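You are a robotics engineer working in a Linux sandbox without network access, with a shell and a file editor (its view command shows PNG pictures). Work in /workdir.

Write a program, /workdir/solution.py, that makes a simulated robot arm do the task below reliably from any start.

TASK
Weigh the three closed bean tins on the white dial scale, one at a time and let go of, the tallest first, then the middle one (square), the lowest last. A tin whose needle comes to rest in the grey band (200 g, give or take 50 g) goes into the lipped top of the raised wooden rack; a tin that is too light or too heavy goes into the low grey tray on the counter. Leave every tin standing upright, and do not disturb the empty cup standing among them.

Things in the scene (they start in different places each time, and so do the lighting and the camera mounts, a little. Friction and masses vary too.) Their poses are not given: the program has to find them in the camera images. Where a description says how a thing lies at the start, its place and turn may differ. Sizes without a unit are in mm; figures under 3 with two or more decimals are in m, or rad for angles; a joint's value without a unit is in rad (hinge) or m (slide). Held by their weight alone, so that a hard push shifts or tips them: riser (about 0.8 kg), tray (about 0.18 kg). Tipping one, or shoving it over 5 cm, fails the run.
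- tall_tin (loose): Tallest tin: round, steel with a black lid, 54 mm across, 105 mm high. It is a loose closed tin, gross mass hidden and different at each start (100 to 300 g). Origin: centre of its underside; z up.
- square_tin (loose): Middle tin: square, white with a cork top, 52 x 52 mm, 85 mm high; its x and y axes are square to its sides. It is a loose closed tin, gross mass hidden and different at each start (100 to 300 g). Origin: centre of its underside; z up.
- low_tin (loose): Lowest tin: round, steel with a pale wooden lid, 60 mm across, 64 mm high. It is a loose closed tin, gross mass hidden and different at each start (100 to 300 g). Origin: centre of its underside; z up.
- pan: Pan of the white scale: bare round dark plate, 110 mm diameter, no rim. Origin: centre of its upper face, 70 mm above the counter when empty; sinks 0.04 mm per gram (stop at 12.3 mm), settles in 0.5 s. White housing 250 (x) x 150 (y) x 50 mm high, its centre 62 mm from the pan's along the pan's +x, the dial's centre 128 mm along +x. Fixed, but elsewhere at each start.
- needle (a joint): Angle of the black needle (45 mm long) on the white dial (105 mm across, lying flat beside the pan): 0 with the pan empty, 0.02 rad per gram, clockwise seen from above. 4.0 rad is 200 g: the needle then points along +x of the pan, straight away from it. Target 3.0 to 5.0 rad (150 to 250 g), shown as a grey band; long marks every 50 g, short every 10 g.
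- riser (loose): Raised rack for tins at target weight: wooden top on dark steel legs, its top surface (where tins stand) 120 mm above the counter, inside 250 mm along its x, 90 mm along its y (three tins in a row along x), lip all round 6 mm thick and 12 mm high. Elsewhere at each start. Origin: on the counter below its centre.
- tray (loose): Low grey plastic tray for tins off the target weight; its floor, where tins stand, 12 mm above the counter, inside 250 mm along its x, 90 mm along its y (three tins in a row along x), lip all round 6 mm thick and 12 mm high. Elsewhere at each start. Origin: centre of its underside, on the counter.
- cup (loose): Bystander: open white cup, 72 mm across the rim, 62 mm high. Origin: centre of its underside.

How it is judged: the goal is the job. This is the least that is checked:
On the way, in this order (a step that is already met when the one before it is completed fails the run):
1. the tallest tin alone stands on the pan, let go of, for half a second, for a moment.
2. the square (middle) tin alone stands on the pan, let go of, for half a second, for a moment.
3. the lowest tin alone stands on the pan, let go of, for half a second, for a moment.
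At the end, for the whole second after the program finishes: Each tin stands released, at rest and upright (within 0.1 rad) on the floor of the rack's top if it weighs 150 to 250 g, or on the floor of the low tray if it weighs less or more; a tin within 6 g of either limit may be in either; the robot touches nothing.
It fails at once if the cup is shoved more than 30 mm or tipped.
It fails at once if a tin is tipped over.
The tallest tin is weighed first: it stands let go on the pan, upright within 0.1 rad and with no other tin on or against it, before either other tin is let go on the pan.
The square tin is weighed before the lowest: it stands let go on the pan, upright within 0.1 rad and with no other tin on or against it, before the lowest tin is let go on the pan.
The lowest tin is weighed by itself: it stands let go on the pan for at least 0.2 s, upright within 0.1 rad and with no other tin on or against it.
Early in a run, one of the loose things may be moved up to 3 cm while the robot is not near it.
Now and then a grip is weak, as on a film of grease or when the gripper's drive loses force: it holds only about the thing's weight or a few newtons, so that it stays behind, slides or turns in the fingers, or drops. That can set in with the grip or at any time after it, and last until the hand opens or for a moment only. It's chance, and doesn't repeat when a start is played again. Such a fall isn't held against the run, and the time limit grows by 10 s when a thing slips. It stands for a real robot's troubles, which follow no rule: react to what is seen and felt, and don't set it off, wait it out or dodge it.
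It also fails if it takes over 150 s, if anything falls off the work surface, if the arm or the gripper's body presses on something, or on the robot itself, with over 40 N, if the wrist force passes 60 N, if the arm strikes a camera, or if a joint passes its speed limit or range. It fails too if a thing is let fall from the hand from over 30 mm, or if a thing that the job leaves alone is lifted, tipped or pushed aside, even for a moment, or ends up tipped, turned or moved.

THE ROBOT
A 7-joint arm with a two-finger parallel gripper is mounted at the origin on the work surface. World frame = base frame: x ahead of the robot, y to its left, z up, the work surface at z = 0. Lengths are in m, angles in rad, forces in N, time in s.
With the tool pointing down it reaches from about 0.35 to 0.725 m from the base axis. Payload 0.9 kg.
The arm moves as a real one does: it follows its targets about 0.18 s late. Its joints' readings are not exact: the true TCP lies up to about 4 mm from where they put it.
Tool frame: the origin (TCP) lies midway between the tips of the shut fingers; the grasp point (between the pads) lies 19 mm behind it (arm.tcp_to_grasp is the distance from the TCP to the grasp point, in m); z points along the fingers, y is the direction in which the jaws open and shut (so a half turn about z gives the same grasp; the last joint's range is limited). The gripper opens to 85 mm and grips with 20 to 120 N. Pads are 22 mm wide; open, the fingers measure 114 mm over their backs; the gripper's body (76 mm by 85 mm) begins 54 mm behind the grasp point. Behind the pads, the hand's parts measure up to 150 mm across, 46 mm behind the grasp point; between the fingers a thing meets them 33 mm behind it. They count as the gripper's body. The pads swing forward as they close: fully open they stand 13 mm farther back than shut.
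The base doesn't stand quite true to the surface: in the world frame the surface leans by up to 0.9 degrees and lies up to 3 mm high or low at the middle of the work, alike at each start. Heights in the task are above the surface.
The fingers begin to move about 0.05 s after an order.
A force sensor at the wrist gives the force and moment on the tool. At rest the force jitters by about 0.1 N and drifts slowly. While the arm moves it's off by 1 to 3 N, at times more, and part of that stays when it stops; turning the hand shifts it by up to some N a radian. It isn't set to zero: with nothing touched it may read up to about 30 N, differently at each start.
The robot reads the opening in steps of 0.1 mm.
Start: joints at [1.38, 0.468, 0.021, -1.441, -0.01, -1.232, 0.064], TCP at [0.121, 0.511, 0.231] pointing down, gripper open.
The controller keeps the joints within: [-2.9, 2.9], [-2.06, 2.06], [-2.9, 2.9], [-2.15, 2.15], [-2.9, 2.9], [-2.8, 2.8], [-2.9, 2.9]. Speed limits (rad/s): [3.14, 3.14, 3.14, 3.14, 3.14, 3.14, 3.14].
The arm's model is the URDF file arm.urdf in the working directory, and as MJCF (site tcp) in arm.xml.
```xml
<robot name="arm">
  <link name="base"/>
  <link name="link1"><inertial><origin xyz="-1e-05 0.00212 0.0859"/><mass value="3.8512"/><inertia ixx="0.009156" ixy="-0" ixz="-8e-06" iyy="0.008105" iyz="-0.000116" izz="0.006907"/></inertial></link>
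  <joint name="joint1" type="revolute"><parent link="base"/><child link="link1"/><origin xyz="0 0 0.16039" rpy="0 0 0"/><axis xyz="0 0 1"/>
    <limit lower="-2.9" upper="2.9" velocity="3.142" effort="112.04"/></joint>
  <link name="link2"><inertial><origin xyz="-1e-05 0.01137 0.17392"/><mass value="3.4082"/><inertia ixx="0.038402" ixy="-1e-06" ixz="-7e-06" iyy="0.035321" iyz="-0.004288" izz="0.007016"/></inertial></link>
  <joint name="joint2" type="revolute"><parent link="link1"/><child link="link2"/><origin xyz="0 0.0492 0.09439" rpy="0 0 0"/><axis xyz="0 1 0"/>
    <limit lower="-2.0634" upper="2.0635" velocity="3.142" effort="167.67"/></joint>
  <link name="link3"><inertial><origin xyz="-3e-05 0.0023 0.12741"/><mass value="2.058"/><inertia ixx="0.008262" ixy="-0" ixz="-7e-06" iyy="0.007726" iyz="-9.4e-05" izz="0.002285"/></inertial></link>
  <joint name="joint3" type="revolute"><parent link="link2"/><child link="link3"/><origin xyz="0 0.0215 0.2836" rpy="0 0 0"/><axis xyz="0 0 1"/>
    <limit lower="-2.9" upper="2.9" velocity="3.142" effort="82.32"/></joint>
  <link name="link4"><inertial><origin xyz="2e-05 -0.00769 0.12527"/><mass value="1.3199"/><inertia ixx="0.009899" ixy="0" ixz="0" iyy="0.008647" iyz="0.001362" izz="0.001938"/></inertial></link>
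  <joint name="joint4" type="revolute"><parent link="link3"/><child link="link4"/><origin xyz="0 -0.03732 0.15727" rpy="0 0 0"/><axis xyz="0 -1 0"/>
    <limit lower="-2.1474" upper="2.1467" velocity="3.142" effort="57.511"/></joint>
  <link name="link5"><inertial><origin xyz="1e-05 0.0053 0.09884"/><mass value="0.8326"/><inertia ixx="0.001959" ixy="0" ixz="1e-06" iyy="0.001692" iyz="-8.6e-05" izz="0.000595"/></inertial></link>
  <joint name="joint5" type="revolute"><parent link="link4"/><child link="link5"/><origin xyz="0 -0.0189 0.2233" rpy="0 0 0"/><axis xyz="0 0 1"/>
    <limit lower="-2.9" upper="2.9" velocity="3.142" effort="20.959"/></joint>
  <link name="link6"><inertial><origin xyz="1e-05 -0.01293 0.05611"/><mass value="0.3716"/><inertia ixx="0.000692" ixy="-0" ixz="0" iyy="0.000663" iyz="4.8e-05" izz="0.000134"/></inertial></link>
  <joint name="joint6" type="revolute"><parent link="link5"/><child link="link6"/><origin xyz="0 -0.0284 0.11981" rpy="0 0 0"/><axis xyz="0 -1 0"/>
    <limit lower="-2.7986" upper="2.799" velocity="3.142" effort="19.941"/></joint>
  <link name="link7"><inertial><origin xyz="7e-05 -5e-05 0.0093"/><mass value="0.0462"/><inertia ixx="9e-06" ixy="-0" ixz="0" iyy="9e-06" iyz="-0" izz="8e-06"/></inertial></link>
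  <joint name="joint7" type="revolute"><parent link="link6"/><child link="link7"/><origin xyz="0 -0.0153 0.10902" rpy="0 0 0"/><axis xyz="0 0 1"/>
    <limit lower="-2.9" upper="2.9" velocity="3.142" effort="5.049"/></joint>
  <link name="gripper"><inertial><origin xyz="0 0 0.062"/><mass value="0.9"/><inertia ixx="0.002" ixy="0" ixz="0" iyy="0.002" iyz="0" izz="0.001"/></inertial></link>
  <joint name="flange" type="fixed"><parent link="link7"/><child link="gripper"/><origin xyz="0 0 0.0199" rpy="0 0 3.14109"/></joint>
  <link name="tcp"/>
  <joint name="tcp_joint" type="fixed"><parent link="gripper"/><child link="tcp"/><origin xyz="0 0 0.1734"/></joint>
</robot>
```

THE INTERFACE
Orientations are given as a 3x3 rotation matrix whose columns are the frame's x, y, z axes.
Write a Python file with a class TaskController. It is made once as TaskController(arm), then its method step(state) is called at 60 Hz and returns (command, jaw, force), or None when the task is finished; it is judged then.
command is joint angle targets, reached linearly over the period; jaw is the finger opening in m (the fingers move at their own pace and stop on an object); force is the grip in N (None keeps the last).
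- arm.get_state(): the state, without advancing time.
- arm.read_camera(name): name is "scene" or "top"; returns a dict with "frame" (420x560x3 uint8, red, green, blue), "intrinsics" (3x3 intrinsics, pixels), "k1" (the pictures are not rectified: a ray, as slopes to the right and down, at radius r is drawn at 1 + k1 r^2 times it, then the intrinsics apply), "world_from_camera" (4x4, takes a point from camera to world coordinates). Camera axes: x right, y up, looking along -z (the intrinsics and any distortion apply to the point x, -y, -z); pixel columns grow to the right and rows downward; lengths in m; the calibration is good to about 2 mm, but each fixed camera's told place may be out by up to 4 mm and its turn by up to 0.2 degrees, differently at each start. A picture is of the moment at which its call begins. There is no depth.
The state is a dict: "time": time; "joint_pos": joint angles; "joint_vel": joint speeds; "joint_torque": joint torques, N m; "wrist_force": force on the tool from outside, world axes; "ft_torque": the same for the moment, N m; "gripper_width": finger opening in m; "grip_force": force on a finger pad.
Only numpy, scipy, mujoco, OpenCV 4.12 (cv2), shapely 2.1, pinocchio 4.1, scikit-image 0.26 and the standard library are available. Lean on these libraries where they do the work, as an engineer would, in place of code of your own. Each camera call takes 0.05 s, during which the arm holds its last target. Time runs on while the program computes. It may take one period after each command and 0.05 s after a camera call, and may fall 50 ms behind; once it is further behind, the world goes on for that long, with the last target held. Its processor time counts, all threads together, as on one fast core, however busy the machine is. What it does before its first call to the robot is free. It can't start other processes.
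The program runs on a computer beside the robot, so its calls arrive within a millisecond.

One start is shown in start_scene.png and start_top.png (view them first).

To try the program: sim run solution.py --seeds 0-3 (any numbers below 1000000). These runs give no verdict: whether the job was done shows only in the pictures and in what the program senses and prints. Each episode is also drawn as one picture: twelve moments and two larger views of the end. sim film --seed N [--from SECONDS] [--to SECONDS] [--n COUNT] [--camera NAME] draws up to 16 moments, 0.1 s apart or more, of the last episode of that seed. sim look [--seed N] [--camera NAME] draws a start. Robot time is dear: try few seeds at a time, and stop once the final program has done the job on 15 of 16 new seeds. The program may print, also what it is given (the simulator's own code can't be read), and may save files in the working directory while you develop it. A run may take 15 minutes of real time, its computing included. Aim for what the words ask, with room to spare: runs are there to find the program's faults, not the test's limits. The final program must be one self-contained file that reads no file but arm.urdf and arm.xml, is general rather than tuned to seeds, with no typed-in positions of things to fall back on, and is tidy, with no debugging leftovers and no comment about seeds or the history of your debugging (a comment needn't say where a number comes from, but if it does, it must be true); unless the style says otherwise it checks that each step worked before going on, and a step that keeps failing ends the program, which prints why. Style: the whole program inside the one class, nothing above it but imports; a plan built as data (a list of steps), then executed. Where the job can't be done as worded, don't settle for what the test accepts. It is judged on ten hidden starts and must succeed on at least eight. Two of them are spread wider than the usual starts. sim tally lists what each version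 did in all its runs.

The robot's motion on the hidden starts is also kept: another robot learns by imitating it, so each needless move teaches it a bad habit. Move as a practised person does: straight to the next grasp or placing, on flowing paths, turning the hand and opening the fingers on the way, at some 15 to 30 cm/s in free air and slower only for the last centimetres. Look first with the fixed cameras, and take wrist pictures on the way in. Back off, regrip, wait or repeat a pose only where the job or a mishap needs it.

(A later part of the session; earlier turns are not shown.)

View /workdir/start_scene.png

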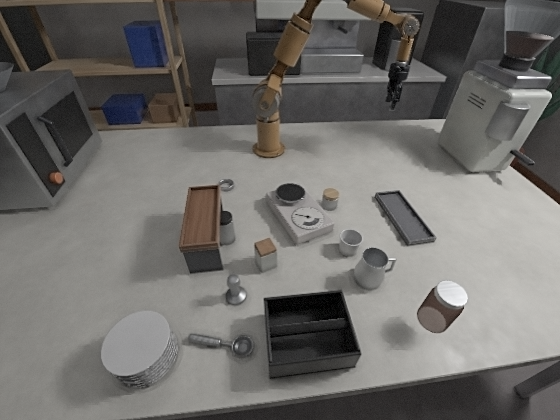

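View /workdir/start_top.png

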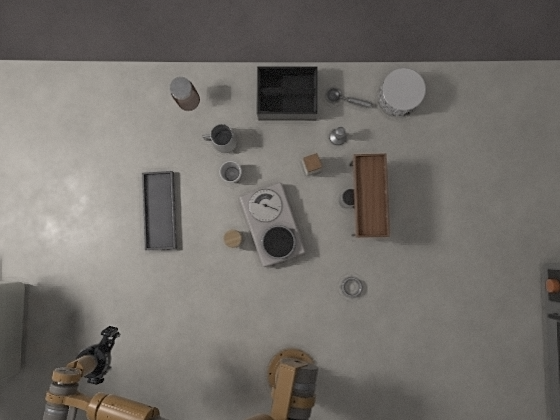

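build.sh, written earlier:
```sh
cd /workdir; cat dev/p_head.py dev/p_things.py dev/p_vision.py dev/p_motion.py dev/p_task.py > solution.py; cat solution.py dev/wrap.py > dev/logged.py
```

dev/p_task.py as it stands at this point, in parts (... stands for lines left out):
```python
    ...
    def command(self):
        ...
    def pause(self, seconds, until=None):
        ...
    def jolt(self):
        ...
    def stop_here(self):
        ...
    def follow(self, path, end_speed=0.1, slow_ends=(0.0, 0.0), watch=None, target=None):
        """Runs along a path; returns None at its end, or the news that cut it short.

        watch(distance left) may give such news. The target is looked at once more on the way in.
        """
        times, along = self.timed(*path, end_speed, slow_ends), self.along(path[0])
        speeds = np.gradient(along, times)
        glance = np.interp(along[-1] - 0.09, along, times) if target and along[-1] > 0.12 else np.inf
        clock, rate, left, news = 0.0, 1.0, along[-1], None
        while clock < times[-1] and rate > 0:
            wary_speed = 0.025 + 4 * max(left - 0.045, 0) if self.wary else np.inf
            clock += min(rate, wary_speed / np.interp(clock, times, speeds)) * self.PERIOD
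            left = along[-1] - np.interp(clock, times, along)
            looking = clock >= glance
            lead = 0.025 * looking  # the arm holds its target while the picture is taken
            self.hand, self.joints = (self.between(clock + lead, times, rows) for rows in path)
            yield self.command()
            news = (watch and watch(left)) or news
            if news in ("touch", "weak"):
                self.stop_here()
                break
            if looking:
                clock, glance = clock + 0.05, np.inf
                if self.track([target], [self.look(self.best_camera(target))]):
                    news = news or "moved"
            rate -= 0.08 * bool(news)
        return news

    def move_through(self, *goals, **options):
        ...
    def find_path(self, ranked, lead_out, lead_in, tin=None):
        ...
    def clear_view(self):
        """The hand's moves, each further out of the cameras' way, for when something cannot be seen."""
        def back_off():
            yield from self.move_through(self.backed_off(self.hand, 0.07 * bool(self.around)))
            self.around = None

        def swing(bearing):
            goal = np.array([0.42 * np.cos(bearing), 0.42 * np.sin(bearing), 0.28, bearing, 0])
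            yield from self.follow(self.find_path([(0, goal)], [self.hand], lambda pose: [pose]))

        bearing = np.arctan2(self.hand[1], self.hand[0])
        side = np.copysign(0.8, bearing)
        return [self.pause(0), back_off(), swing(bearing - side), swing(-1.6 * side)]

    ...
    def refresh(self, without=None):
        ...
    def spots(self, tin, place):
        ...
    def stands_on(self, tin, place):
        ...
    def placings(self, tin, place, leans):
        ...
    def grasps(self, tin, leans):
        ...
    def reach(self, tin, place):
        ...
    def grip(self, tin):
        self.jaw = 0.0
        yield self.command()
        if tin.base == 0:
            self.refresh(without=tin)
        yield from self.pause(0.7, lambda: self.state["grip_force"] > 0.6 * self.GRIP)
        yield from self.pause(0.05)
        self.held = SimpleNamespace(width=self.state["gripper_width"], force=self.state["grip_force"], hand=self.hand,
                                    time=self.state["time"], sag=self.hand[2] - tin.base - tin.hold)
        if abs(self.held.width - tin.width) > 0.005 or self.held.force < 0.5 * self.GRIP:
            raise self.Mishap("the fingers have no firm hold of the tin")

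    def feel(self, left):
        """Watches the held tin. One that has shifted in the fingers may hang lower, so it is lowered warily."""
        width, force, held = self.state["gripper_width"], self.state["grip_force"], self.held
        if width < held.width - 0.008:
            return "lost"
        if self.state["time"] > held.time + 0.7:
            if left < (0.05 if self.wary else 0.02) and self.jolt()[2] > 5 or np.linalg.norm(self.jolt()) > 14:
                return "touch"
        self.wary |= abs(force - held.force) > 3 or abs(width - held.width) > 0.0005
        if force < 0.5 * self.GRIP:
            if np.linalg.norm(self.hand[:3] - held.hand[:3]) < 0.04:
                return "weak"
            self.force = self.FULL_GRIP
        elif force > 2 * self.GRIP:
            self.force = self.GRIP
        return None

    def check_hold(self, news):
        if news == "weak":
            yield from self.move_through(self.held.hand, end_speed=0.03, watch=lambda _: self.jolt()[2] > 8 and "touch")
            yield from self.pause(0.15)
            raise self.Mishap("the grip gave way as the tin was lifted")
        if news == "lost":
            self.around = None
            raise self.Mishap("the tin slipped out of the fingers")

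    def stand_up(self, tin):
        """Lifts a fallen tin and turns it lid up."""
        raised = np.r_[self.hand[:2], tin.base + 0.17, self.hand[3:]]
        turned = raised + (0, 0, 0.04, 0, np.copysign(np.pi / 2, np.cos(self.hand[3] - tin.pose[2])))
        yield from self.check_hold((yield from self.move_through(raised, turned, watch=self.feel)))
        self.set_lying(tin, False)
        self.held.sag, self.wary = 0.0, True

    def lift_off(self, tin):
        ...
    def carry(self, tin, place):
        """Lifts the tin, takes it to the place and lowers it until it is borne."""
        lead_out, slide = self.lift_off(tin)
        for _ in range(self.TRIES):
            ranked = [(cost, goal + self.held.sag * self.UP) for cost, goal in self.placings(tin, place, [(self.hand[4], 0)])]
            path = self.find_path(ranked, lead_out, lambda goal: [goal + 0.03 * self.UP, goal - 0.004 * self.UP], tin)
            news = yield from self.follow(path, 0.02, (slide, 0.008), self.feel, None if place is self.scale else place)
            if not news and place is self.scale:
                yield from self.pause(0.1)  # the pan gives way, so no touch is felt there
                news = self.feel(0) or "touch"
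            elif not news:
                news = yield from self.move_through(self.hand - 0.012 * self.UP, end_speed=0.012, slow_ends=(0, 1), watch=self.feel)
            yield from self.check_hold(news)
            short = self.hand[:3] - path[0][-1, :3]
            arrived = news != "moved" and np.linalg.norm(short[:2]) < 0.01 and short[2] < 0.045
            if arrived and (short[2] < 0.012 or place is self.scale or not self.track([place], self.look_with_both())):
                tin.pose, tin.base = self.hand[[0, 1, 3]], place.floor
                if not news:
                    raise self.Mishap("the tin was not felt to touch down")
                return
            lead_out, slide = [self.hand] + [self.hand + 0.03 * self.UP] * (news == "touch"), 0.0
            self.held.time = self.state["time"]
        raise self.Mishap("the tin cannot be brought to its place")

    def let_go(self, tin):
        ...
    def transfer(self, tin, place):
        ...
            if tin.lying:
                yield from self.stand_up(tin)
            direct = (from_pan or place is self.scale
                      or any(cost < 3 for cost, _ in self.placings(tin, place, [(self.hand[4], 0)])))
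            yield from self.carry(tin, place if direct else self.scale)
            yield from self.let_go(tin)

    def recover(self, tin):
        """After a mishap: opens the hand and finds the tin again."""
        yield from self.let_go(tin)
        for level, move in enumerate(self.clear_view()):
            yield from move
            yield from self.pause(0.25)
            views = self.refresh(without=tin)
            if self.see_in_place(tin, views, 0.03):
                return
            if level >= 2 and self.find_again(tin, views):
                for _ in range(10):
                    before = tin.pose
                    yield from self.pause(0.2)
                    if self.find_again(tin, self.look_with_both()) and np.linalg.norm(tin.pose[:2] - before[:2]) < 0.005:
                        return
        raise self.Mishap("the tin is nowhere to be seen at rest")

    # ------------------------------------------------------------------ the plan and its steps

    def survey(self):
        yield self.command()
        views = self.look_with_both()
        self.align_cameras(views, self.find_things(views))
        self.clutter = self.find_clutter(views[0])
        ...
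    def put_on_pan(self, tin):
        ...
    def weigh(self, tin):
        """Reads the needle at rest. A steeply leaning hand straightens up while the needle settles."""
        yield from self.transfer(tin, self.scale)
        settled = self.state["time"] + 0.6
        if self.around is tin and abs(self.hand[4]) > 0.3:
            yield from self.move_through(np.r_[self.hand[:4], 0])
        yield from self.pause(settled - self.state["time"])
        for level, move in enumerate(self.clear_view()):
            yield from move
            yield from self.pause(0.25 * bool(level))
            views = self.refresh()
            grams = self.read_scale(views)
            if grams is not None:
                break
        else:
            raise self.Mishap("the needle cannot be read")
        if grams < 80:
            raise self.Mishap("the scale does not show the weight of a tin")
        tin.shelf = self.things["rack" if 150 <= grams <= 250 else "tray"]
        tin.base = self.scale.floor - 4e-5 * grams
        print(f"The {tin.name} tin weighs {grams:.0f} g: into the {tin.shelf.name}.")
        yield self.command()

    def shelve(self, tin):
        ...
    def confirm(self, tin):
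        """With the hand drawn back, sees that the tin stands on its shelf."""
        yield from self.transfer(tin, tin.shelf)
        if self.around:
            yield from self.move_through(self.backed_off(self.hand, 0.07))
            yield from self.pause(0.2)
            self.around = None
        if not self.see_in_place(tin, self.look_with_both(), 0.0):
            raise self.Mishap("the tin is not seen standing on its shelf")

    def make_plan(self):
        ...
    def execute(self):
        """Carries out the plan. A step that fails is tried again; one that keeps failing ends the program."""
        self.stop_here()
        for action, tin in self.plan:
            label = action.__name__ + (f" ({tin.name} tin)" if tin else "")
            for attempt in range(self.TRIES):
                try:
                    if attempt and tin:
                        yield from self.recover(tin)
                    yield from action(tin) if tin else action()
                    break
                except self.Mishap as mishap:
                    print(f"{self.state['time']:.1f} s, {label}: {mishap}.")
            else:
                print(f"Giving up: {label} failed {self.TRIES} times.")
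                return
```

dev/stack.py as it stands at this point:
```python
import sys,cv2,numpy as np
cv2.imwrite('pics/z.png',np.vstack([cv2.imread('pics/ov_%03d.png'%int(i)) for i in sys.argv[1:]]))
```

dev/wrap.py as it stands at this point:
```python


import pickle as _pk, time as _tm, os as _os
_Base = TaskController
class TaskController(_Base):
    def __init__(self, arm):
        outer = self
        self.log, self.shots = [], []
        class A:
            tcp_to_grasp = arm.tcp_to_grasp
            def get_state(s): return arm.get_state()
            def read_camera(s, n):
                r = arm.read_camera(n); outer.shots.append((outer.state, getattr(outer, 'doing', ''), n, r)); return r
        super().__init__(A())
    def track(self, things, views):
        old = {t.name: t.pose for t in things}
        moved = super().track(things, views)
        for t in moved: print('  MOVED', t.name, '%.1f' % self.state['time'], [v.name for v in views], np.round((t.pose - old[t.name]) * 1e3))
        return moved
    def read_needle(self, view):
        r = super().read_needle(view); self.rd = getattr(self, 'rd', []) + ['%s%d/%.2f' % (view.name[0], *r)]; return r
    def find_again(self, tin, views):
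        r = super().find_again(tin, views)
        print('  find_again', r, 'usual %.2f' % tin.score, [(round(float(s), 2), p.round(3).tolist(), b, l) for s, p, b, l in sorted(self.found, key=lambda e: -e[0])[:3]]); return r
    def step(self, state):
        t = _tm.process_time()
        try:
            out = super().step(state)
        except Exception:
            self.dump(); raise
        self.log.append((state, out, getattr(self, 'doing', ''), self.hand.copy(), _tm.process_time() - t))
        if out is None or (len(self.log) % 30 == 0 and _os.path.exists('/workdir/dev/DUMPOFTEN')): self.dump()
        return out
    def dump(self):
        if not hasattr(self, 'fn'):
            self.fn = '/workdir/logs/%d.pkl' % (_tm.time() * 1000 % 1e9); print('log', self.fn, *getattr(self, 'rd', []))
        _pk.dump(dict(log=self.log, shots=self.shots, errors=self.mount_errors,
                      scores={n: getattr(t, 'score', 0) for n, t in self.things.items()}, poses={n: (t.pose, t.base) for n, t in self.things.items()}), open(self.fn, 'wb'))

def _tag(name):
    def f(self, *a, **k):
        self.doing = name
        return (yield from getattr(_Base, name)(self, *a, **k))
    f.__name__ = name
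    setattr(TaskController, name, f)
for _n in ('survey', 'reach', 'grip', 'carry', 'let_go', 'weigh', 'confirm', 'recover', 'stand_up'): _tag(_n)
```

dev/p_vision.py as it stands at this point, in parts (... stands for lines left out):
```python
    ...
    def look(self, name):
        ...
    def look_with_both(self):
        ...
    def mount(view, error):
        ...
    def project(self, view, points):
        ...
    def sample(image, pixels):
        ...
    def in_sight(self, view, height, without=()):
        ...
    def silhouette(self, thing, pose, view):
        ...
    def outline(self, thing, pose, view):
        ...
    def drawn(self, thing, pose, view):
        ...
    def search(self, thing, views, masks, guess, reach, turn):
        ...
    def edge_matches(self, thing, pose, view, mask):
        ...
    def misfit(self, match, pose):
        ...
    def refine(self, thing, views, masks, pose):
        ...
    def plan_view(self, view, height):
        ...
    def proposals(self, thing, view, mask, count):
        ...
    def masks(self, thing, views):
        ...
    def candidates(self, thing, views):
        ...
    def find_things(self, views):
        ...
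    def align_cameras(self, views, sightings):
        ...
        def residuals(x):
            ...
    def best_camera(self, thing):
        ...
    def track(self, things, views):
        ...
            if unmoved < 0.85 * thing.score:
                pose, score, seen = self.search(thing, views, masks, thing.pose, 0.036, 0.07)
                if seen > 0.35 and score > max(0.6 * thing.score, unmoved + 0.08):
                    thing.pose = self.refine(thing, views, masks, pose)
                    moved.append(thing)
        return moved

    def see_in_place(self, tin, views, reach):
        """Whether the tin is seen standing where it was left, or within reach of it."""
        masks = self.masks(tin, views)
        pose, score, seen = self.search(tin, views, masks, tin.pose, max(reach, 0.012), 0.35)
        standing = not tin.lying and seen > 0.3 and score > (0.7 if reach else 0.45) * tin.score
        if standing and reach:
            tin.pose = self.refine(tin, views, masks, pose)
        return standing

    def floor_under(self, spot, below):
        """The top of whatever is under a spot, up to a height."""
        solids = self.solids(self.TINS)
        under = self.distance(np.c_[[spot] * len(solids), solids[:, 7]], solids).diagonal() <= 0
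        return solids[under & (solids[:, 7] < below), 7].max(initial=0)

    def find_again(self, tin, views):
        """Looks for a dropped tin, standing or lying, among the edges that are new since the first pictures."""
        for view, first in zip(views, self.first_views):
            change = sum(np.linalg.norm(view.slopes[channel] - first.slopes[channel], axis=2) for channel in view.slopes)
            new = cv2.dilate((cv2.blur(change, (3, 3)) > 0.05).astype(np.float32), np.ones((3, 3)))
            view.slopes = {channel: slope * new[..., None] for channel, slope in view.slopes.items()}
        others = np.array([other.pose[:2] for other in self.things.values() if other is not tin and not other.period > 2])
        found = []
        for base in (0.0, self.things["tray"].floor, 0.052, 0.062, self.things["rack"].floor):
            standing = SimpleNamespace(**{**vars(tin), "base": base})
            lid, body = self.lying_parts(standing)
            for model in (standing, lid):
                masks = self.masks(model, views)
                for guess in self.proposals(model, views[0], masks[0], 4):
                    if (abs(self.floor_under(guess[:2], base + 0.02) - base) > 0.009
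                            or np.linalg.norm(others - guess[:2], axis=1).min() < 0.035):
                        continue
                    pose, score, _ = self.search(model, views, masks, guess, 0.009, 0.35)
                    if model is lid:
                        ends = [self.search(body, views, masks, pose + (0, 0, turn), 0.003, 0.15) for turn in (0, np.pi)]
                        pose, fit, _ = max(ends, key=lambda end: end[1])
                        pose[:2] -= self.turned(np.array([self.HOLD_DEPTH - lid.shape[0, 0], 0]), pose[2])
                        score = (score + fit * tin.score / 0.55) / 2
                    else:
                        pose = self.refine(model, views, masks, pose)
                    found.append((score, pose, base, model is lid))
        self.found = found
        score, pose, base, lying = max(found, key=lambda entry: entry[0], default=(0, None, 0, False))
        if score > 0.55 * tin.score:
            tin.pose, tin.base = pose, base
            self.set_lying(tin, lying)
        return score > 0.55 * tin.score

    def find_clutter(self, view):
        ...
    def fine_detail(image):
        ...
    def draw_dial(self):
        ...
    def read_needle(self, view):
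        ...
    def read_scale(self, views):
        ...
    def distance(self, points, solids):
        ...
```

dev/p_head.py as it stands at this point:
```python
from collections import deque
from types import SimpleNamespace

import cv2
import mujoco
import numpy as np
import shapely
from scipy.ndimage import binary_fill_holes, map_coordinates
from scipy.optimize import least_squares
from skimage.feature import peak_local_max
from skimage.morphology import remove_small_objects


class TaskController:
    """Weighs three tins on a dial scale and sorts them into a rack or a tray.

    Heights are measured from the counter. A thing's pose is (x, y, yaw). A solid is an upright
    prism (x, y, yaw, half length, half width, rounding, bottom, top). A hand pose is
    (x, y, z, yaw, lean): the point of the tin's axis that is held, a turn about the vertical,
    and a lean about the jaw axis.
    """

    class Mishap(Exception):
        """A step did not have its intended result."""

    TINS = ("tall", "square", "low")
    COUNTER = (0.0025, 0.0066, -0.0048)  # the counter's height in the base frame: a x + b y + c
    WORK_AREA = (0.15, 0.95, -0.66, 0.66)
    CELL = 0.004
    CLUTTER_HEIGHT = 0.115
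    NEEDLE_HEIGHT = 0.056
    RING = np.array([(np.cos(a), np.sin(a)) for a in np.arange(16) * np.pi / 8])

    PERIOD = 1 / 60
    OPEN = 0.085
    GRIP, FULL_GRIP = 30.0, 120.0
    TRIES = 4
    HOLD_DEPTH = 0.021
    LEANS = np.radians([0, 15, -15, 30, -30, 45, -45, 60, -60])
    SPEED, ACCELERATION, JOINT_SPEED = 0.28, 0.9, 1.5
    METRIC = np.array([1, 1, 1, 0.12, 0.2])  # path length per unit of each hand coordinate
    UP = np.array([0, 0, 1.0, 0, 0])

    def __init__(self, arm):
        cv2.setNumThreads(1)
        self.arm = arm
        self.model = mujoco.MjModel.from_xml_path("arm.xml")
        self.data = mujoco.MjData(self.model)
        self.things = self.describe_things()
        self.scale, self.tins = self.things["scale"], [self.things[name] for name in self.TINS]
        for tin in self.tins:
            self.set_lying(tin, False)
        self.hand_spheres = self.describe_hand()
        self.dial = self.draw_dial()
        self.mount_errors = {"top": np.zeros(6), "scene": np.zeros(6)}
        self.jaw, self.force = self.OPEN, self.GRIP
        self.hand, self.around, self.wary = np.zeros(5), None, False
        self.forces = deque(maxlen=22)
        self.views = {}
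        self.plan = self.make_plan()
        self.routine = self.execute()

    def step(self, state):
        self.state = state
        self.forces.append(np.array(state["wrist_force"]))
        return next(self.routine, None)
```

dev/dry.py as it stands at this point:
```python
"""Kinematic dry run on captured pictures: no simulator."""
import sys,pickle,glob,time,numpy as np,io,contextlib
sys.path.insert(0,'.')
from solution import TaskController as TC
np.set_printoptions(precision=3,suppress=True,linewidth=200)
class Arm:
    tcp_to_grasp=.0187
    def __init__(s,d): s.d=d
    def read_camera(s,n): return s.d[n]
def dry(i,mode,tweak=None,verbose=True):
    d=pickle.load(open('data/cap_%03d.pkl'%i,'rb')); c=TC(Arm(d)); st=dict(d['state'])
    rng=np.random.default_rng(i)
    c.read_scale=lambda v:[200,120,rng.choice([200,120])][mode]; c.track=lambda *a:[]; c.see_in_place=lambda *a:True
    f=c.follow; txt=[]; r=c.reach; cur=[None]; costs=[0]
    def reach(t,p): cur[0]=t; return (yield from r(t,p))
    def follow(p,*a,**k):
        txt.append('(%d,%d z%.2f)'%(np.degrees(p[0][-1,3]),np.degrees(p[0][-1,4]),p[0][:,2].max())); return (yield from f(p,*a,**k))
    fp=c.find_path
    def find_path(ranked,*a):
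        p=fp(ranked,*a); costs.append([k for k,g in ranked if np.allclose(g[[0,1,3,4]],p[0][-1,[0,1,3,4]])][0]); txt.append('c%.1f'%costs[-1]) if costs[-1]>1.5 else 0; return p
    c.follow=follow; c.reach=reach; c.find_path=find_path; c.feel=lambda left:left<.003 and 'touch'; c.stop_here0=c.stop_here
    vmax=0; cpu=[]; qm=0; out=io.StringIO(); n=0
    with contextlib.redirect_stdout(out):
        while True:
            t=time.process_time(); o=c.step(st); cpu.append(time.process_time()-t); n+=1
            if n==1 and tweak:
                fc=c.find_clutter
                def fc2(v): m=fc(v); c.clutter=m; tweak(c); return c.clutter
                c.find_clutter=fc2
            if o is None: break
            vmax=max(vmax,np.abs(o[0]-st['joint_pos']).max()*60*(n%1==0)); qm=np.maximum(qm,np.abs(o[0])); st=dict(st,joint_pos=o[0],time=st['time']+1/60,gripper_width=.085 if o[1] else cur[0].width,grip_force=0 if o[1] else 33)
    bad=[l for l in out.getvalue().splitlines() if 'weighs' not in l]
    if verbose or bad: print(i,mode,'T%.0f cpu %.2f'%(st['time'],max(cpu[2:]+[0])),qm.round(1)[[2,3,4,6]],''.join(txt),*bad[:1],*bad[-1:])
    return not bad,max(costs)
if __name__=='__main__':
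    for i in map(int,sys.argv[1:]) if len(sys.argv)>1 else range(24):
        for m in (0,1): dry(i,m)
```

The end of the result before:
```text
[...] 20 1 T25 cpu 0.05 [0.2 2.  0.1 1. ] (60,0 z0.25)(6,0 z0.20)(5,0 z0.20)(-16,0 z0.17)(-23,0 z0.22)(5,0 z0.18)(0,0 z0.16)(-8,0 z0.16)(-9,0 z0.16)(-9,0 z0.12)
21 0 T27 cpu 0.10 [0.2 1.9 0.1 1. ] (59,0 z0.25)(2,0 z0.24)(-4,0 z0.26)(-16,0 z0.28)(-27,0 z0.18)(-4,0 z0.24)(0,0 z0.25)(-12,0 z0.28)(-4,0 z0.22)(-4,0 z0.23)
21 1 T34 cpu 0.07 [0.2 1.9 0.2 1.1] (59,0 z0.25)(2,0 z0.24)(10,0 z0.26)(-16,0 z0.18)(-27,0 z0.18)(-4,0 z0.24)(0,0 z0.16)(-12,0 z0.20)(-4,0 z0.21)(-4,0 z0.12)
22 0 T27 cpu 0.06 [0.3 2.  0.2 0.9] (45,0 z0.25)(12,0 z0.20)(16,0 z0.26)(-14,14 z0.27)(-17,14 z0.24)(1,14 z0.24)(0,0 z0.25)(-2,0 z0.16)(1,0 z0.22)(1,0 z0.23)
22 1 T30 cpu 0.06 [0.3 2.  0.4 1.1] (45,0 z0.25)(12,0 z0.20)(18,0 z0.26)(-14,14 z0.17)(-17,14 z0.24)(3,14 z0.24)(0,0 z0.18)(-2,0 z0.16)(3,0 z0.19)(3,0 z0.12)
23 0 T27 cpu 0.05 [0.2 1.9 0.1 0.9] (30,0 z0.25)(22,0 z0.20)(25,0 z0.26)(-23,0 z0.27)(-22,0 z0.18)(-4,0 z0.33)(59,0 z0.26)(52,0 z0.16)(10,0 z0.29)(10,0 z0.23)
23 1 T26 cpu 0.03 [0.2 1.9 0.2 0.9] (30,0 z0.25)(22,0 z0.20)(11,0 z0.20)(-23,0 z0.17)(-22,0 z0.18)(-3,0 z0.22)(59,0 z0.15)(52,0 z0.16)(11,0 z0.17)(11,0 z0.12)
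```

```bash
cd /workdir; python - <<'E'
s=open('dev/p_task.py').read()
s=s.replace("        if force < 0.5 * self.GRIP:\n            if np","        if force < 0.75 * held.force:\n            if np")
open('dev/p_task.py','w').write(s)
E
cat > dev/dropper.py <<'E'

_Logged = TaskController
class TaskController(_Logged):
    dropped = (); open_until = 0
    def carry(self, tin, place):
        self.job = tin.name; self.t_job = self.state['time']
        yield from super().carry(tin, place)
    def step(self, state):
        out = super().step(state)
        if out and self.doing == 'carry' and self.job not in self.dropped and state['time'] > self.t_job + 0.9:
            self.dropped += (self.job,); self.open_until = state['time'] + 0.15; print('DROP', self.job, self.hand.round(3))
        if out and state['time'] < self.open_until: out = (out[0], 0.085, out[2])
        return out
E
sh dev/build.sh; cat dev/logged.py dev/dropper.py > dev/droptest.py; sim run dev/droptest.py --seeds 1
```

```text
seed 1: ran (36.64 s, 1.46 s of it while the program computed)
  peaks (forces smoothed over 0.04 s; joint_speed as a share of its limit): {'wrist_N': 12.02, 'joint_speed': 0.45}
  printed:
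    DROP tall [0.493 0.036 0.192 0.767 0.   ]
    5.8 s, put_on_pan (tall tin): the tin slipped out of the fingers.
      find_again True usual 0.74 [(0.7, [0.46, -0.015, 4.771], 0.012, True), (0.42, [0.902, -0.039, 3.142], 0.0, True), (0.33, [0.901, 0.047, 2.993], 0.0, True)]
      find_again True usual 0.74 [(0.72, [0.46, -0.015, 4.771], 0.012, True), (0.39, [0.905, 0.087, 3.142], 0.0, True), (0.38, [0.901, -0.031, 2.993], 0.0, True)]
    The tall tin weighs 267 g: into the tray.
    DROP square [ 0.441  0.241  0.16  -0.096  0.   ]
    26.1 s, put_on_pan (square tin): the tin slipped out of the fingers.
      find_again True usual 0.48 [(0.35, [0.443, 0.284, 4.68], 0.0, True), (0.13, [0.907, -0.016, 3.077], 0.0, True), (0.12, [0.905, 0.007, 2.988], 0.0, True)]
      find_again True usual 0.48 [(0.34, [0.443, 0.284, 4.68], 0.0, True), (0.13, [0.429, 0.094, 1.692], 0.0, True), (0.12, [0.905, 0.005, 3.295], 0.0, True)]
    29.4 s, put_on_pan (square tin): there is no clear way for the hand.
      find_again True usual 0.48 [(0.35, [0.443, 0.287, 4.68], 0.0, True), (0.17, [0.907, 0.078, 3.449], 0.0, True), (0.14, [0.905, 0.017, 2.988], 0.0, True)]
      find_again True usual 0.48 [(0.35, [0.441, 0.287, 4.68], 0.0, True), (0.13, [0.908, 0.036, 3.142], 0.0, True), (0.09, [0.439, 0.241, -0.115], 0.0, False)]
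    32.2 s, put_on_pan (square tin): there is no clear way for the hand.
      find_again True usual 0.48 [(0.35, [0.443, 0.284, 4.68], 0.0, True), (0.16, [0.901, 0.085, 3.449], 0.0, True), (0.13, [0.905, 0.04, 3.231], 0.0, True)]
      find_again True usual 0.48 [(0.35, [0.443, 0.284, 4.68], 0.0, True), (0.16, [0.905, 0.082, 3.142], 0.0, True), (0.12, [0.402, 0.095, 1.538], 0.0, True)]
    35.1 s, put_on_pan (square tin): there is no clear way for the hand.
    Giving up: put_on_pan (square tin) failed 4 times.
    log /workdir/logs/226593677.pkl t265/0.28 s268/0.34
seed 1 drawn, picture: /workdir/pics/film_30_1.png
1 run
```

```bash
cd /workdir; cat > dev/shots.py <<'E'
import pickle,sys,cv2,numpy as np
D=pickle.load(open(sys.argv[1],'rb')); rows=[]
for t in map(float,sys.argv[2:]):
    row=[]
    for n,(x,y) in (('top',(100,100)),('scene',(110,100))):
        s=min((s for s in D['shots'] if s[2]==n),key=lambda s:abs(s[0]['time']-t))
        im=cv2.resize(s[3]['frame'][y:y+220,x:x+360],None,fx=2.2,fy=2.2,interpolation=cv2.INTER_CUBIC); cv2.putText(im,'%.1f %s'%(s[0]['time'],s[1]),(4,18),0,.6,(255,255,0)); row.append(im)
    rows.append(np.hstack(row))
cv2.imwrite('pics/z.png',np.vstack(rows)[...,::-1])
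E
python dev/shots.py logs/226593677.pkl 8.8 29; sim film --seed 1 --from 4.5 --to 19 --n 16
```

View /workdir/pics/z.png

View /workdir/pics/part_3_1.png

```text
picture: /workdir/pics/part_3_1.png
```

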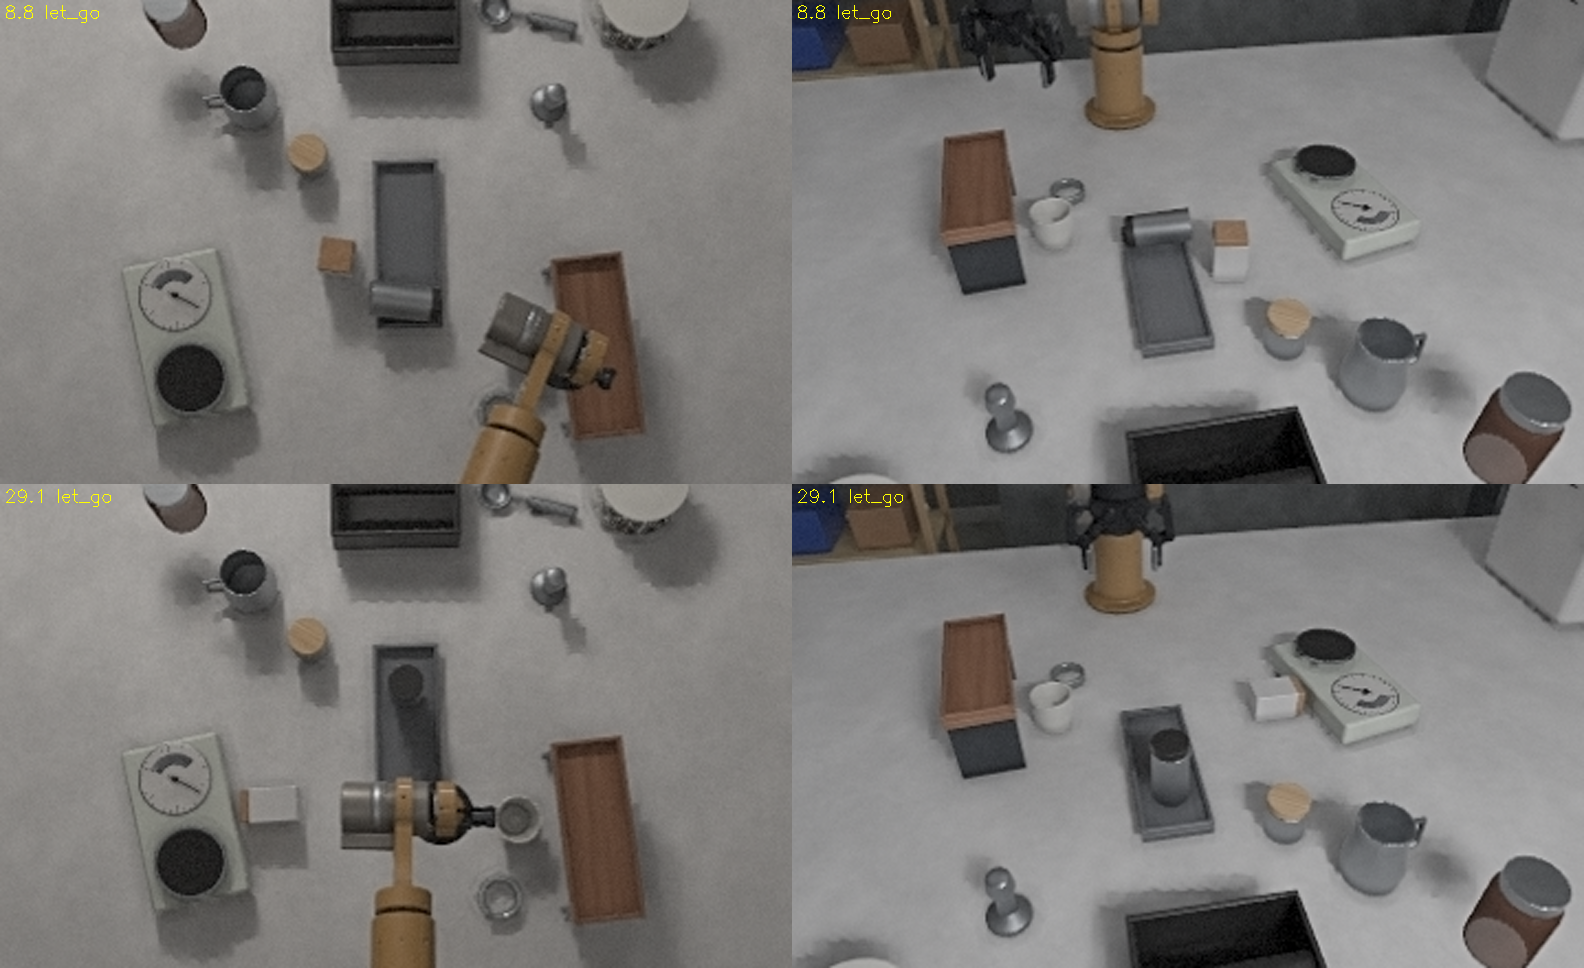

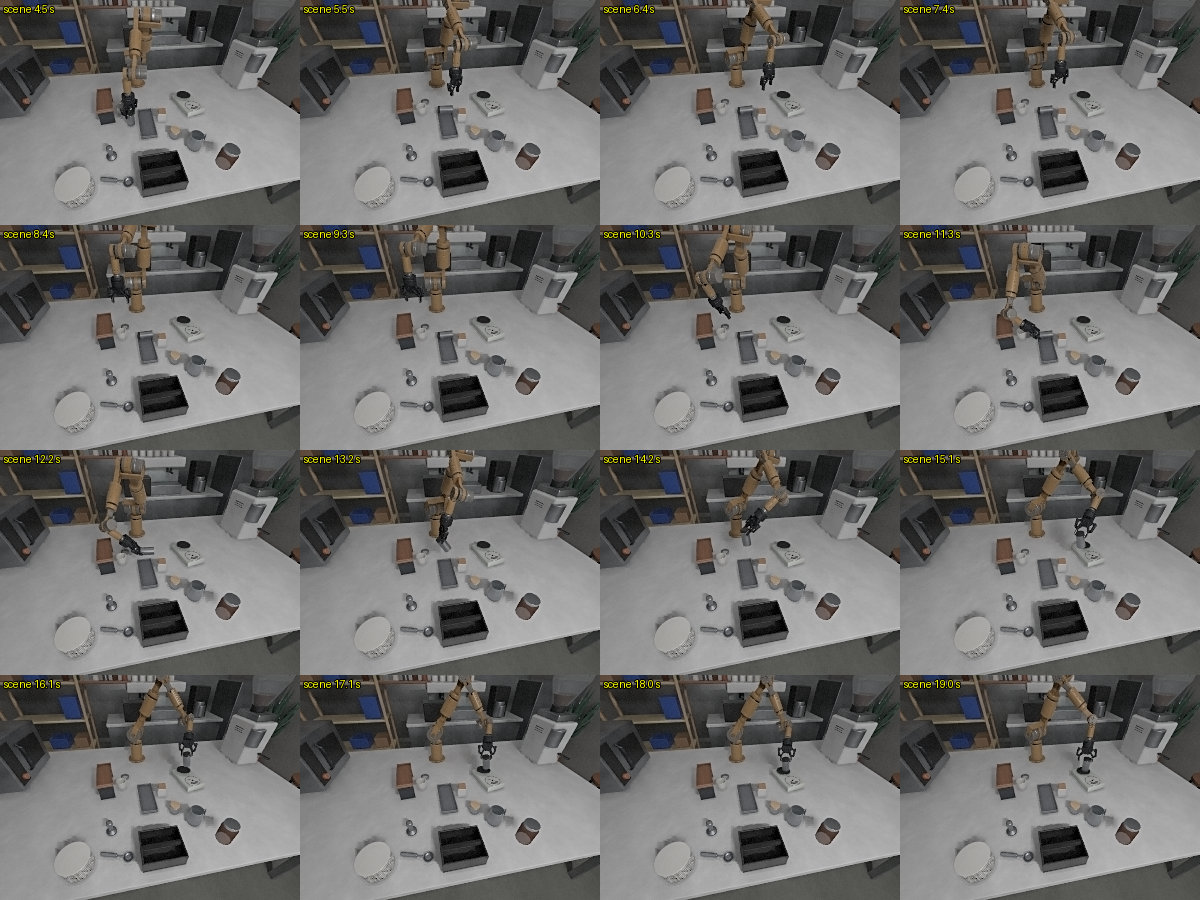

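```bash
cd /workdir; cat > dev/ed.py <<'E'
import os; os.chdir('/workdir/dev')
def edit(fn, *pairs):
    s=open(fn).read()
    for a,b in pairs:
        assert a in s,(fn,a); s=s.replace(a,b)
    open(fn,'w').write(s)
def cut(fn,a,b,new):
    s=open(fn).read(); i=s.index(a); j=s.index(b,i); open(fn,'w').write(s[:i]+new+s[j:])
E
cd dev; python - <<'E'
from ed import *
cut('p_vision.py',"    def see_in_place","    def find_again",'''    def see_in_place(self, tin, views, reach, share):
        """The tin's pose if it is seen standing within reach of where it should be, else None.

        One clear view is enough, as a lid may not stand out from the pan or the rack in the other.
        """
        masks = self.masks(tin, views)
        pose = self.search(tin, views, masks, tin.pose, reach, 0.35)[0]
        singly = [self.search(tin, [view], [mask], pose, 0.003, 0.0) for view, mask in zip(views, masks)]
        if not tin.lying and any(seen > 0.3 and score > share * tin.score for _, score, seen in singly):
            return self.refine(tin, views, masks, pose)
        return None

    def floor_under(self, spot, below):
        """The height, up to a limit, at which a tin would rest at this spot."""
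        solids = self.solids(self.TINS)
        under = self.distance(np.c_[[spot] * len(solids), solids[:, 7]], solids).diagonal() <= 0
        top = solids[under & (solids[:, 7] < below), 7].max(initial=0)
        return top - 0.008 * (top == self.scale.floor)

''')
edit('p_vision.py',("or np.linalg.norm(others - guess[:2], axis=1).min() < 0.035):","or np.linalg.norm(others - guess[:2], axis=1).min() < 0.035 or np.hypot(*guess[:2]) > 0.83):"),
 ("max(ends, key=lambda end: end[1])","max(ends, key=lambda end: end[1] * end[2])"),
 ("if other is not tin and not other.period > 2])","if other is not tin and len(other.solids) == 1])"))
edit('p_task.py',("            news = (watch and watch(left)) or news\n","            if watch and news != \"lost\":\n                news = watch(left) or news\n"),
 ('''        if width < held.width - 0.008:
''','''        if width < held.width - 0.008:
            self.jaw, held.lost_over = self.OPEN, self.forward(self.state["joint_pos"])[0][:2]
'''),
 ("        return [self.pause(0), back_off(), swing(bearing - side), swing(-1.6 * side)]","        return [back_off(), swing(bearing - side), swing(-1.6 * side)]"),
 ('''        if abs(self.held.width - tin.width) > 0.005 or self.held.force < 0.5 * self.GRIP:
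''','''        self.in_fingers = abs(self.held.width - tin.width) < 0.005
        if not self.in_fingers or self.held.force < 0.6 * self.GRIP:
'''),
 ("self.check_hold(","self.check_hold(tin, "),("def check_hold(self, news)","def check_hold(self, tin, news)"),
 ('''        if news == "lost":
            self.around = None
''','''        self.in_fingers = False
        if news == "lost":
            self.around, spot = None, self.held.lost_over
            if np.linalg.norm(spot - tin.pose[:2]) > 0.05:
                tin.pose, tin.base = np.r_[spot, self.hand[3]], self.floor_under(spot, self.hand[2] - tin.hold + 0.04)
'''),
 ("if not self.see_in_place(tin, self.look_with_both(), 0.0):","if self.see_in_place(tin, self.look_with_both(), 0.012, 0.5) is None:"),
 ("yield from self.recover(tin)","yield from self.recover(tin, attempt)"),
 ('''        for level, move in enumerate(self.clear_view()):
            yield from move
            yield from self.pause(0.25 * bool(level))
            views = self.refresh()
            grams = self.read_scale(views)
            if grams is not None:
                break
        else:
''','''        grams = self.read_scale(self.refresh())
        for move in self.clear_view():
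            if grams is None:
                yield from move
                yield from self.pause(0.25)
                grams = self.read_scale(self.refresh())
        if grams is None:
'''))
cut('p_task.py',"    def recover(","    # ------------------------------------------------------------------ the plan",'''    def recover(self, tin, attempt):
        """After a mishap: opens the hand and, unless the tin is known to stand between the fingers, finds it again."""
        yield from self.let_go(tin)
        in_fingers, self.in_fingers = self.in_fingers, False
        if in_fingers:
            return
        for level, move in enumerate(self.clear_view()):
            yield from move
            if level == 0 and attempt > 2:
                continue
            yield from self.pause(0.25)
            views = self.refresh(without=tin)
            pose = self.see_in_place(tin, views, 0.036, 0.75)
            if pose is not None:
                tin.pose = pose
                return
            if level > 0 and self.find_again(tin, views):
                for _ in range(10):
                    before = tin.pose
                    yield from self.pause(0.2)
                    if self.find_again(tin, self.look_with_both()) and np.linalg.norm(tin.pose[:2] - before[:2]) < 0.005:
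                        return
        raise self.Mishap("the tin is nowhere to be seen at rest")

''')
edit('p_head.py',("self.hand, self.around, self.wary = np.zeros(5), None, False","self.hand, self.around = np.zeros(5), None\n        self.wary = self.in_fingers = False"))
edit('dry.py',("c.see_in_place=lambda *a:True","c.see_in_place=lambda t,*a:t.pose; c.TRIES=1"))
E
cd ..; sh dev/build.sh; cat > dev/lying.py <<'E'
from dry import *
import collections
res=collections.Counter()
for k in range(int(sys.argv[1]),int(sys.argv[2])):
    rng=np.random.default_rng(k); info=[]
    def tweak(c):
        t=c.tins[k%3]; c.set_lying(t,True); a=t.pose.copy(); b=c.scale.pose
        while True:
            u=rng.uniform(); t.pose=np.r_[a[:2]*u+b[:2]*(1-u)+rng.normal(0,.05,2),rng.uniform(-3.14,3.14)]
            pts=np.array([[*(t.pose[:2]+c.turned(np.array([x,0]),t.pose[2])),.03] for x in np.linspace(.021-t.height+.02,0,4)])
            if c.room(pts[None],np.full(4,.028),[t.name])[0]>0.001 and c.distance(pts+[0,0,.085],c.solids([t.name])).min()>.02: break
        info.append((t.name,t.pose.round(2)))
    ok,cost=dry(k%24,k%2,tweak,False); res[ok]+=1
    if not ok: print('   ',k,info)
print(res)
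E
for a in 0 20 40; do OMP_NUM_THREADS=1 python dev/lying.py $a $((a+20)) > /tmp/l$a.txt 2>&1 & done; wait; cat /tmp/l*.txt | cut -c1-330
```

```text
1 1 T12 cpu 0.06 [0.5 1.5 1.1 1.7] c2.1(90,-59 z0.25)(145,-59 z0.20)(145,0 z0.15)(145,14 z0.15)(32,14 z0.26) 11.6 s, put_on_pan (square tin): there is no clear way for the hand. Giving up: put_on_pan (square tin) failed 1 times.
    1 [('square', array([0.47, 0.31, 2.82]))]
2 0 T17 cpu 0.04 [0.2 1.9 0.1 0.9] (29,0 z0.25)(30,0 z0.20)(25,0 z0.26)(-1,0 z0.27)(0,0 z0.18)(-4,0 z0.33) 16.8 s, put_on_pan (low tin): there is no clear way for the hand. Giving up: put_on_pan (low tin) failed 1 times.
    2 [('low', array([0.43, 0.13, 0.84]))]
3 1 T3 cpu 0.01 [0.2 2.  0.1 0.4] c2.9(29,-14 z0.25) 2.9 s, put_on_pan (tall tin): the hand cannot get there. Giving up: put_on_pan (tall tin) failed 1 times.
    3 [('tall', array([0.35, 0.02, 0.52]))]
4 0 T14 cpu 0.05 [1.  1.7 0.8 2.3] (59,0 z0.25)(20,0 z0.24)(12,0 z0.26)c3.0(-80,0 z0.28)(-80,90 z0.21) 13.9 s, put_on_pan (square tin): there is no clear way for the hand. Giving up: put_on_pan (square tin) failed 1 times.
    4 [('square', array([ 0.67, -0.26, -1.41]))]
6 0 T4 cpu 0.01 [0.5 1.9 0.1 0.6] (-53,29 z0.25) 4.4 s, put_on_pan (tall tin): the hand cannot get there. Giving up: put_on_pan (tall tin) failed 1 times.
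    6 [('tall', array([ 0.57, -0.3 ,  2.2 ]))]
7 1 T16 cpu 0.06 [0.2 1.9 0.1 0.9] (-15,0 z0.25)(-4,0 z0.24)(-11,0 z0.26)c8.1(19,0 z0.19) 16.0 s, put_on_pan (square tin): the hand cannot get there. Giving up: put_on_pan (square tin) failed 1 times.
    7 [('square', array([0.38, 0.26, 0.34]))]
8 0 T21 cpu 0.02 [0.2 1.9 0.1 0.9] (59,0 z0.25)(2,0 z0.20)(3,0 z0.26)(9,0 z0.27)(2,0 z0.18)(3,0 z0.24) 21.3 s, put_on_pan (low tin): there is no clear way for the hand. Giving up: put_on_pan (low tin) failed 1 times.
    8 [('low', array([ 0.31, -0.18,  0.82]))]
9 1 T0 cpu 0.00 [0.  1.4 0.  0.1]  0.0 s, put_on_pan (tall tin): there is no clear way for the hand. Giving up: put_on_pan (tall tin) failed 1 times.
    9 [('tall', array([ 0.57, -0.22,  1.74]))]
12 0 T4 cpu 0.02 [0.2 2.  0.2 0.3] (41,0 z0.25)(41,-90 z0.21) 4.3 s, put_on_pan (tall tin): there is no clear way for the hand. Giving up: put_on_pan (tall tin) failed 1 times.
    12 [('tall', array([ 0.35,  0.2 , -2.42]))]
13 1 T11 cpu 0.07 [0.2 1.6 0.1 0.9] (74,0 z0.25)(68,0 z0.20)(8,0 z0.26) 10.6 s, put_on_pan (square tin): there is no clear way for the hand. Giving up: put_on_pan (square tin) failed 1 times.
    13 [('square', array([ 0.22, -0.07, -1.5 ]))]
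15 1 T0 cpu 0.00 [0.  1.4 0.  0.1]  0.0 s, put_on_pan (tall tin): there is no clear way for the hand. Giving up: put_on_pan (tall tin) failed 1 times.
    15 [('tall', array([0.39, 0.22, 1.08]))]
16 0 T14 cpu 0.03 [0.4 2.  0.5 1.2] (59,0 z0.25)(-3,0 z0.20)(-5,0 z0.26)(58,29 z0.28) 13.8 s, put_on_pan (square tin): the hand cannot get there. Giving up: put_on_pan (square tin) failed 1 times.
    16 [('square', array([ 0.5 ,  0.25, -2.11]))]
17 1 T20 cpu 0.03 [0.2 1.9 0.4 1. ] (29,0 z0.25)(6,0 z0.20)(1,0 z0.20)(72,0 z0.17)(6,0 z0.20)(1,0 z0.18)(-47,-29 z0.15) 19.7 s, put_on_pan (low tin): the hand cannot get there. Giving up: put_on_pan (low tin) failed 1 times.
    17 [('low', array([ 0.43,  0.06, -0.83]))]
18 0 T3 cpu 0.01 [0.1 1.6 0.  0.3] (27,-14 z0.25) 3.3 s, put_on_pan (tall tin): the hand cannot get there. Giving up: put_on_pan (tall tin) failed 1 times.
    18 [('tall', array([0.63, 0.11, 0.48]))]
19 1 T13 cpu 0.01 [0.2 2.  0.1 0.8] (30,0 z0.25)(28,0 z0.20)(30,0 z0.20)(13,0 z0.16) 13.1 s, put_on_pan (square tin): the hand cannot get there. Giving up: put_on_pan (square tin) failed 1 times.
    19 [('square', array([0.33, 0.28, 0.24]))]
Counter({False: 15, True: 5})
22 0 T9 cpu 0.01 [0.2 1.8 0.1 0.9] (45,0 z0.25)(12,0 z0.20)(16,0 z0.26) 9.4 s, put_on_pan (square tin): there is no clear way for the hand. Giving up: put_on_pan (square tin) failed 1 times.
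    22 [('square', array([ 0.34, -0.04,  2.12]))]
23 1 T19 cpu 0.03 [0.2 1.9 0.2 0.9] (30,0 z0.25)(22,0 z0.20)(11,0 z0.20)(-23,0 z0.17)(-22,0 z0.18)(-3,0 z0.22)c2.2(41,0 z0.15) 19.3 s, put_on_pan (low tin): the hand cannot get there. Giving up: put_on_pan (low tin) failed 1 times.
    23 [('low', array([ 0.56,  0.14, -2.43]))]
0 0 T3 cpu 0.01 [0.2 1.7 0.2 0.1] (2,-14 z0.25) 2.8 s, put_on_pan (tall tin): the hand cannot get there. Giving up: put_on_pan (tall tin) failed 1 times.
    24 [('tall', array([0.44, 0.14, 0.04]))]
2 0 T17 cpu 0.05 [0.2 1.9 0.1 0.9] (29,0 z0.25)(30,0 z0.20)(25,0 z0.26)(-1,0 z0.27)(0,0 z0.18)(-4,0 z0.33) 16.8 s, put_on_pan (low tin): there is no clear way for the hand. Giving up: put_on_pan (low tin) failed 1 times.
    26 [('low', array([0.31, 0.17, 1.34]))]
4 0 T12 cpu 0.04 [0.2 1.7 0.2 1. ] (59,0 z0.25)(20,0 z0.24)(12,0 z0.26)(11,14 z0.28) 11.7 s, put_on_pan (square tin): the hand cannot get there. Giving up: put_on_pan (square tin) failed 1 times.
    28 [('square', array([ 0.63, -0.23, -2.94]))]
6 0 T4 cpu 0.01 [0.2 1.9 0.3 1.4] (39,14 z0.25) 4.5 s, put_on_pan (tall tin): the hand cannot get there. Giving up: put_on_pan (tall tin) failed 1 times.
    30 [('tall', array([ 0.63, -0.35, -2.45]))]
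7 1 T13 cpu 0.06 [0.2 1.7 0.1 0.9] (-15,0 z0.25)(-4,0 z0.24)(-11,0 z0.26) 12.5 s, put_on_pan (square tin): there is no clear way for the hand. Giving up: put_on_pan (square tin) failed 1 times.
    31 [('square', array([ 0.53, -0.07,  0.6 ]))]
8 0 T21 cpu 0.02 [0.2 1.9 0.1 0.9] (59,0 z0.25)(2,0 z0.20)(3,0 z0.26)(9,0 z0.27)(2,0 z0.18)(3,0 z0.24) 21.3 s, put_on_pan (low tin): there is no clear way for the hand. Giving up: put_on_pan (low tin) failed 1 times.
    32 [('low', array([ 0.28, -0.19,  1.08]))]
11 1 T22 cpu 0.03 [0.3 2.  0.3 1. ] (15,0 z0.25)(-4,0 z0.20)(-4,14 z0.15)(-19,14 z0.24)(16,0 z0.17)(-4,0 z0.18)(-4,0 z0.18)(-19,14 z0.15)(-19,-75 z0.21) 22.3 s, put_on_pan (low tin): there is no clear way for the hand. Giving up: put_on_pan (low tin) failed 1 times.
    35 [('low', array([ 0.45, -0.2 ,  2.81]))]
12 0 T0 cpu 0.00 [0.  1.4 0.  0.1]  0.0 s, put_on_pan (tall tin): there is no clear way for the hand. Giving up: put_on_pan (tall tin) failed 1 times.
    36 [('tall', array([0.45, 0.08, 2.36]))]
14 0 T24 cpu 0.02 [0.2 1.8 0.2 0.9] (45,0 z0.25)(46,0 z0.20)(46,14 z0.15)(19,14 z0.26)(30,0 z0.27)(31,0 z0.18)(4,0 z0.24)c3.1(-5,0 z0.26) 24.5 s, put_on_pan (low tin): the hand cannot get there. Giving up: put_on_pan (low tin) failed 1 times.
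    38 [('low', array([ 0.6 , -0.17, -0.1 ]))]
15 1 T6 cpu 0.04 [0.5 1.8 1.3 2.4] c1.9(57,0 z0.25)(57,90 z0.21) 5.6 s, put_on_pan (tall tin): there is no clear way for the hand. Giving up: put_on_pan (tall tin) failed 1 times.
    39 [('tall', array([ 0.62, -0.07,  1.  ]))]
Counter({False: 12, True: 8})
20 0 T25 cpu 0.08 [0.2 1.9 0.1 1. ] (60,0 z0.25)(6,0 z0.20)(15,0 z0.26)(-16,0 z0.28)(-23,0 z0.18)(0,0 z0.31)(-31,-29 z0.25) 24.8 s, put_on_pan (low tin): the hand cannot get there. Giving up: put_on_pan (low tin) failed 1 times.
    44 [('low', array([ 0.51, -0.26, -0.56]))]
21 1 T0 cpu 0.00 [0.  1.4 0.  0.1]  0.0 s, put_on_pan (tall tin): there is no clear way for the hand. Giving up: put_on_pan (tall tin) failed 1 times.
    45 [('tall', array([ 0.54, -0.  , -2.85]))]
0 0 T3 cpu 0.01 [0.1 1.5 0.1 0.1] c12.2(10,-29 z0.25) 2.9 s, put_on_pan (tall tin): the hand cannot get there. Giving up: put_on_pan (tall tin) failed 1 times.
    48 [('tall', array([0.43, 0.1 , 0.18]))]
2 0 T17 cpu 0.04 [0.2 1.9 0.1 0.9] (29,0 z0.25)(30,0 z0.20)(25,0 z0.26)(-1,0 z0.27)(0,0 z0.18)(-4,0 z0.33) 16.8 s, put_on_pan (low tin): there is no clear way for the hand. Giving up: put_on_pan (low tin) failed 1 times.
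    50 [('low', array([0.4 , 0.17, 2.97]))]
3 1 T3 cpu 0.01 [0.2 1.8 0.2 0.2] c2.4(20,0 z0.25) 2.8 s, put_on_pan (tall tin): the hand cannot get there. Giving up: put_on_pan (tall tin) failed 1 times.
    51 [('tall', array([ 0.48,  0.12, -2.79]))]
4 0 T10 cpu 0.04 [0.2 1.7 0.1 1. ] (59,0 z0.25)(20,0 z0.24)(12,0 z0.26) 9.5 s, put_on_pan (square tin): there is no clear way for the hand. Giving up: put_on_pan (square tin) failed 1 times.
    52 [('square', array([ 0.43, -0.37,  0.46]))]
6 0 T0 cpu 0.00 [0.  1.4 0.  0.1]  0.0 s, put_on_pan (tall tin): there is no clear way for the hand. Giving up: put_on_pan (tall tin) failed 1 times.
    54 [('tall', array([ 0.52, -0.16,  1.33]))]
9 1 T0 cpu 0.00 [0.  1.4 0.  0.1]  0.0 s, put_on_pan (tall tin): there is no clear way for the hand. Giving up: put_on_pan (tall tin) failed 1 times.
    57 [('tall', array([ 0.55,  0.06, -1.  ]))]
Counter({True: 12, False: 8})
```

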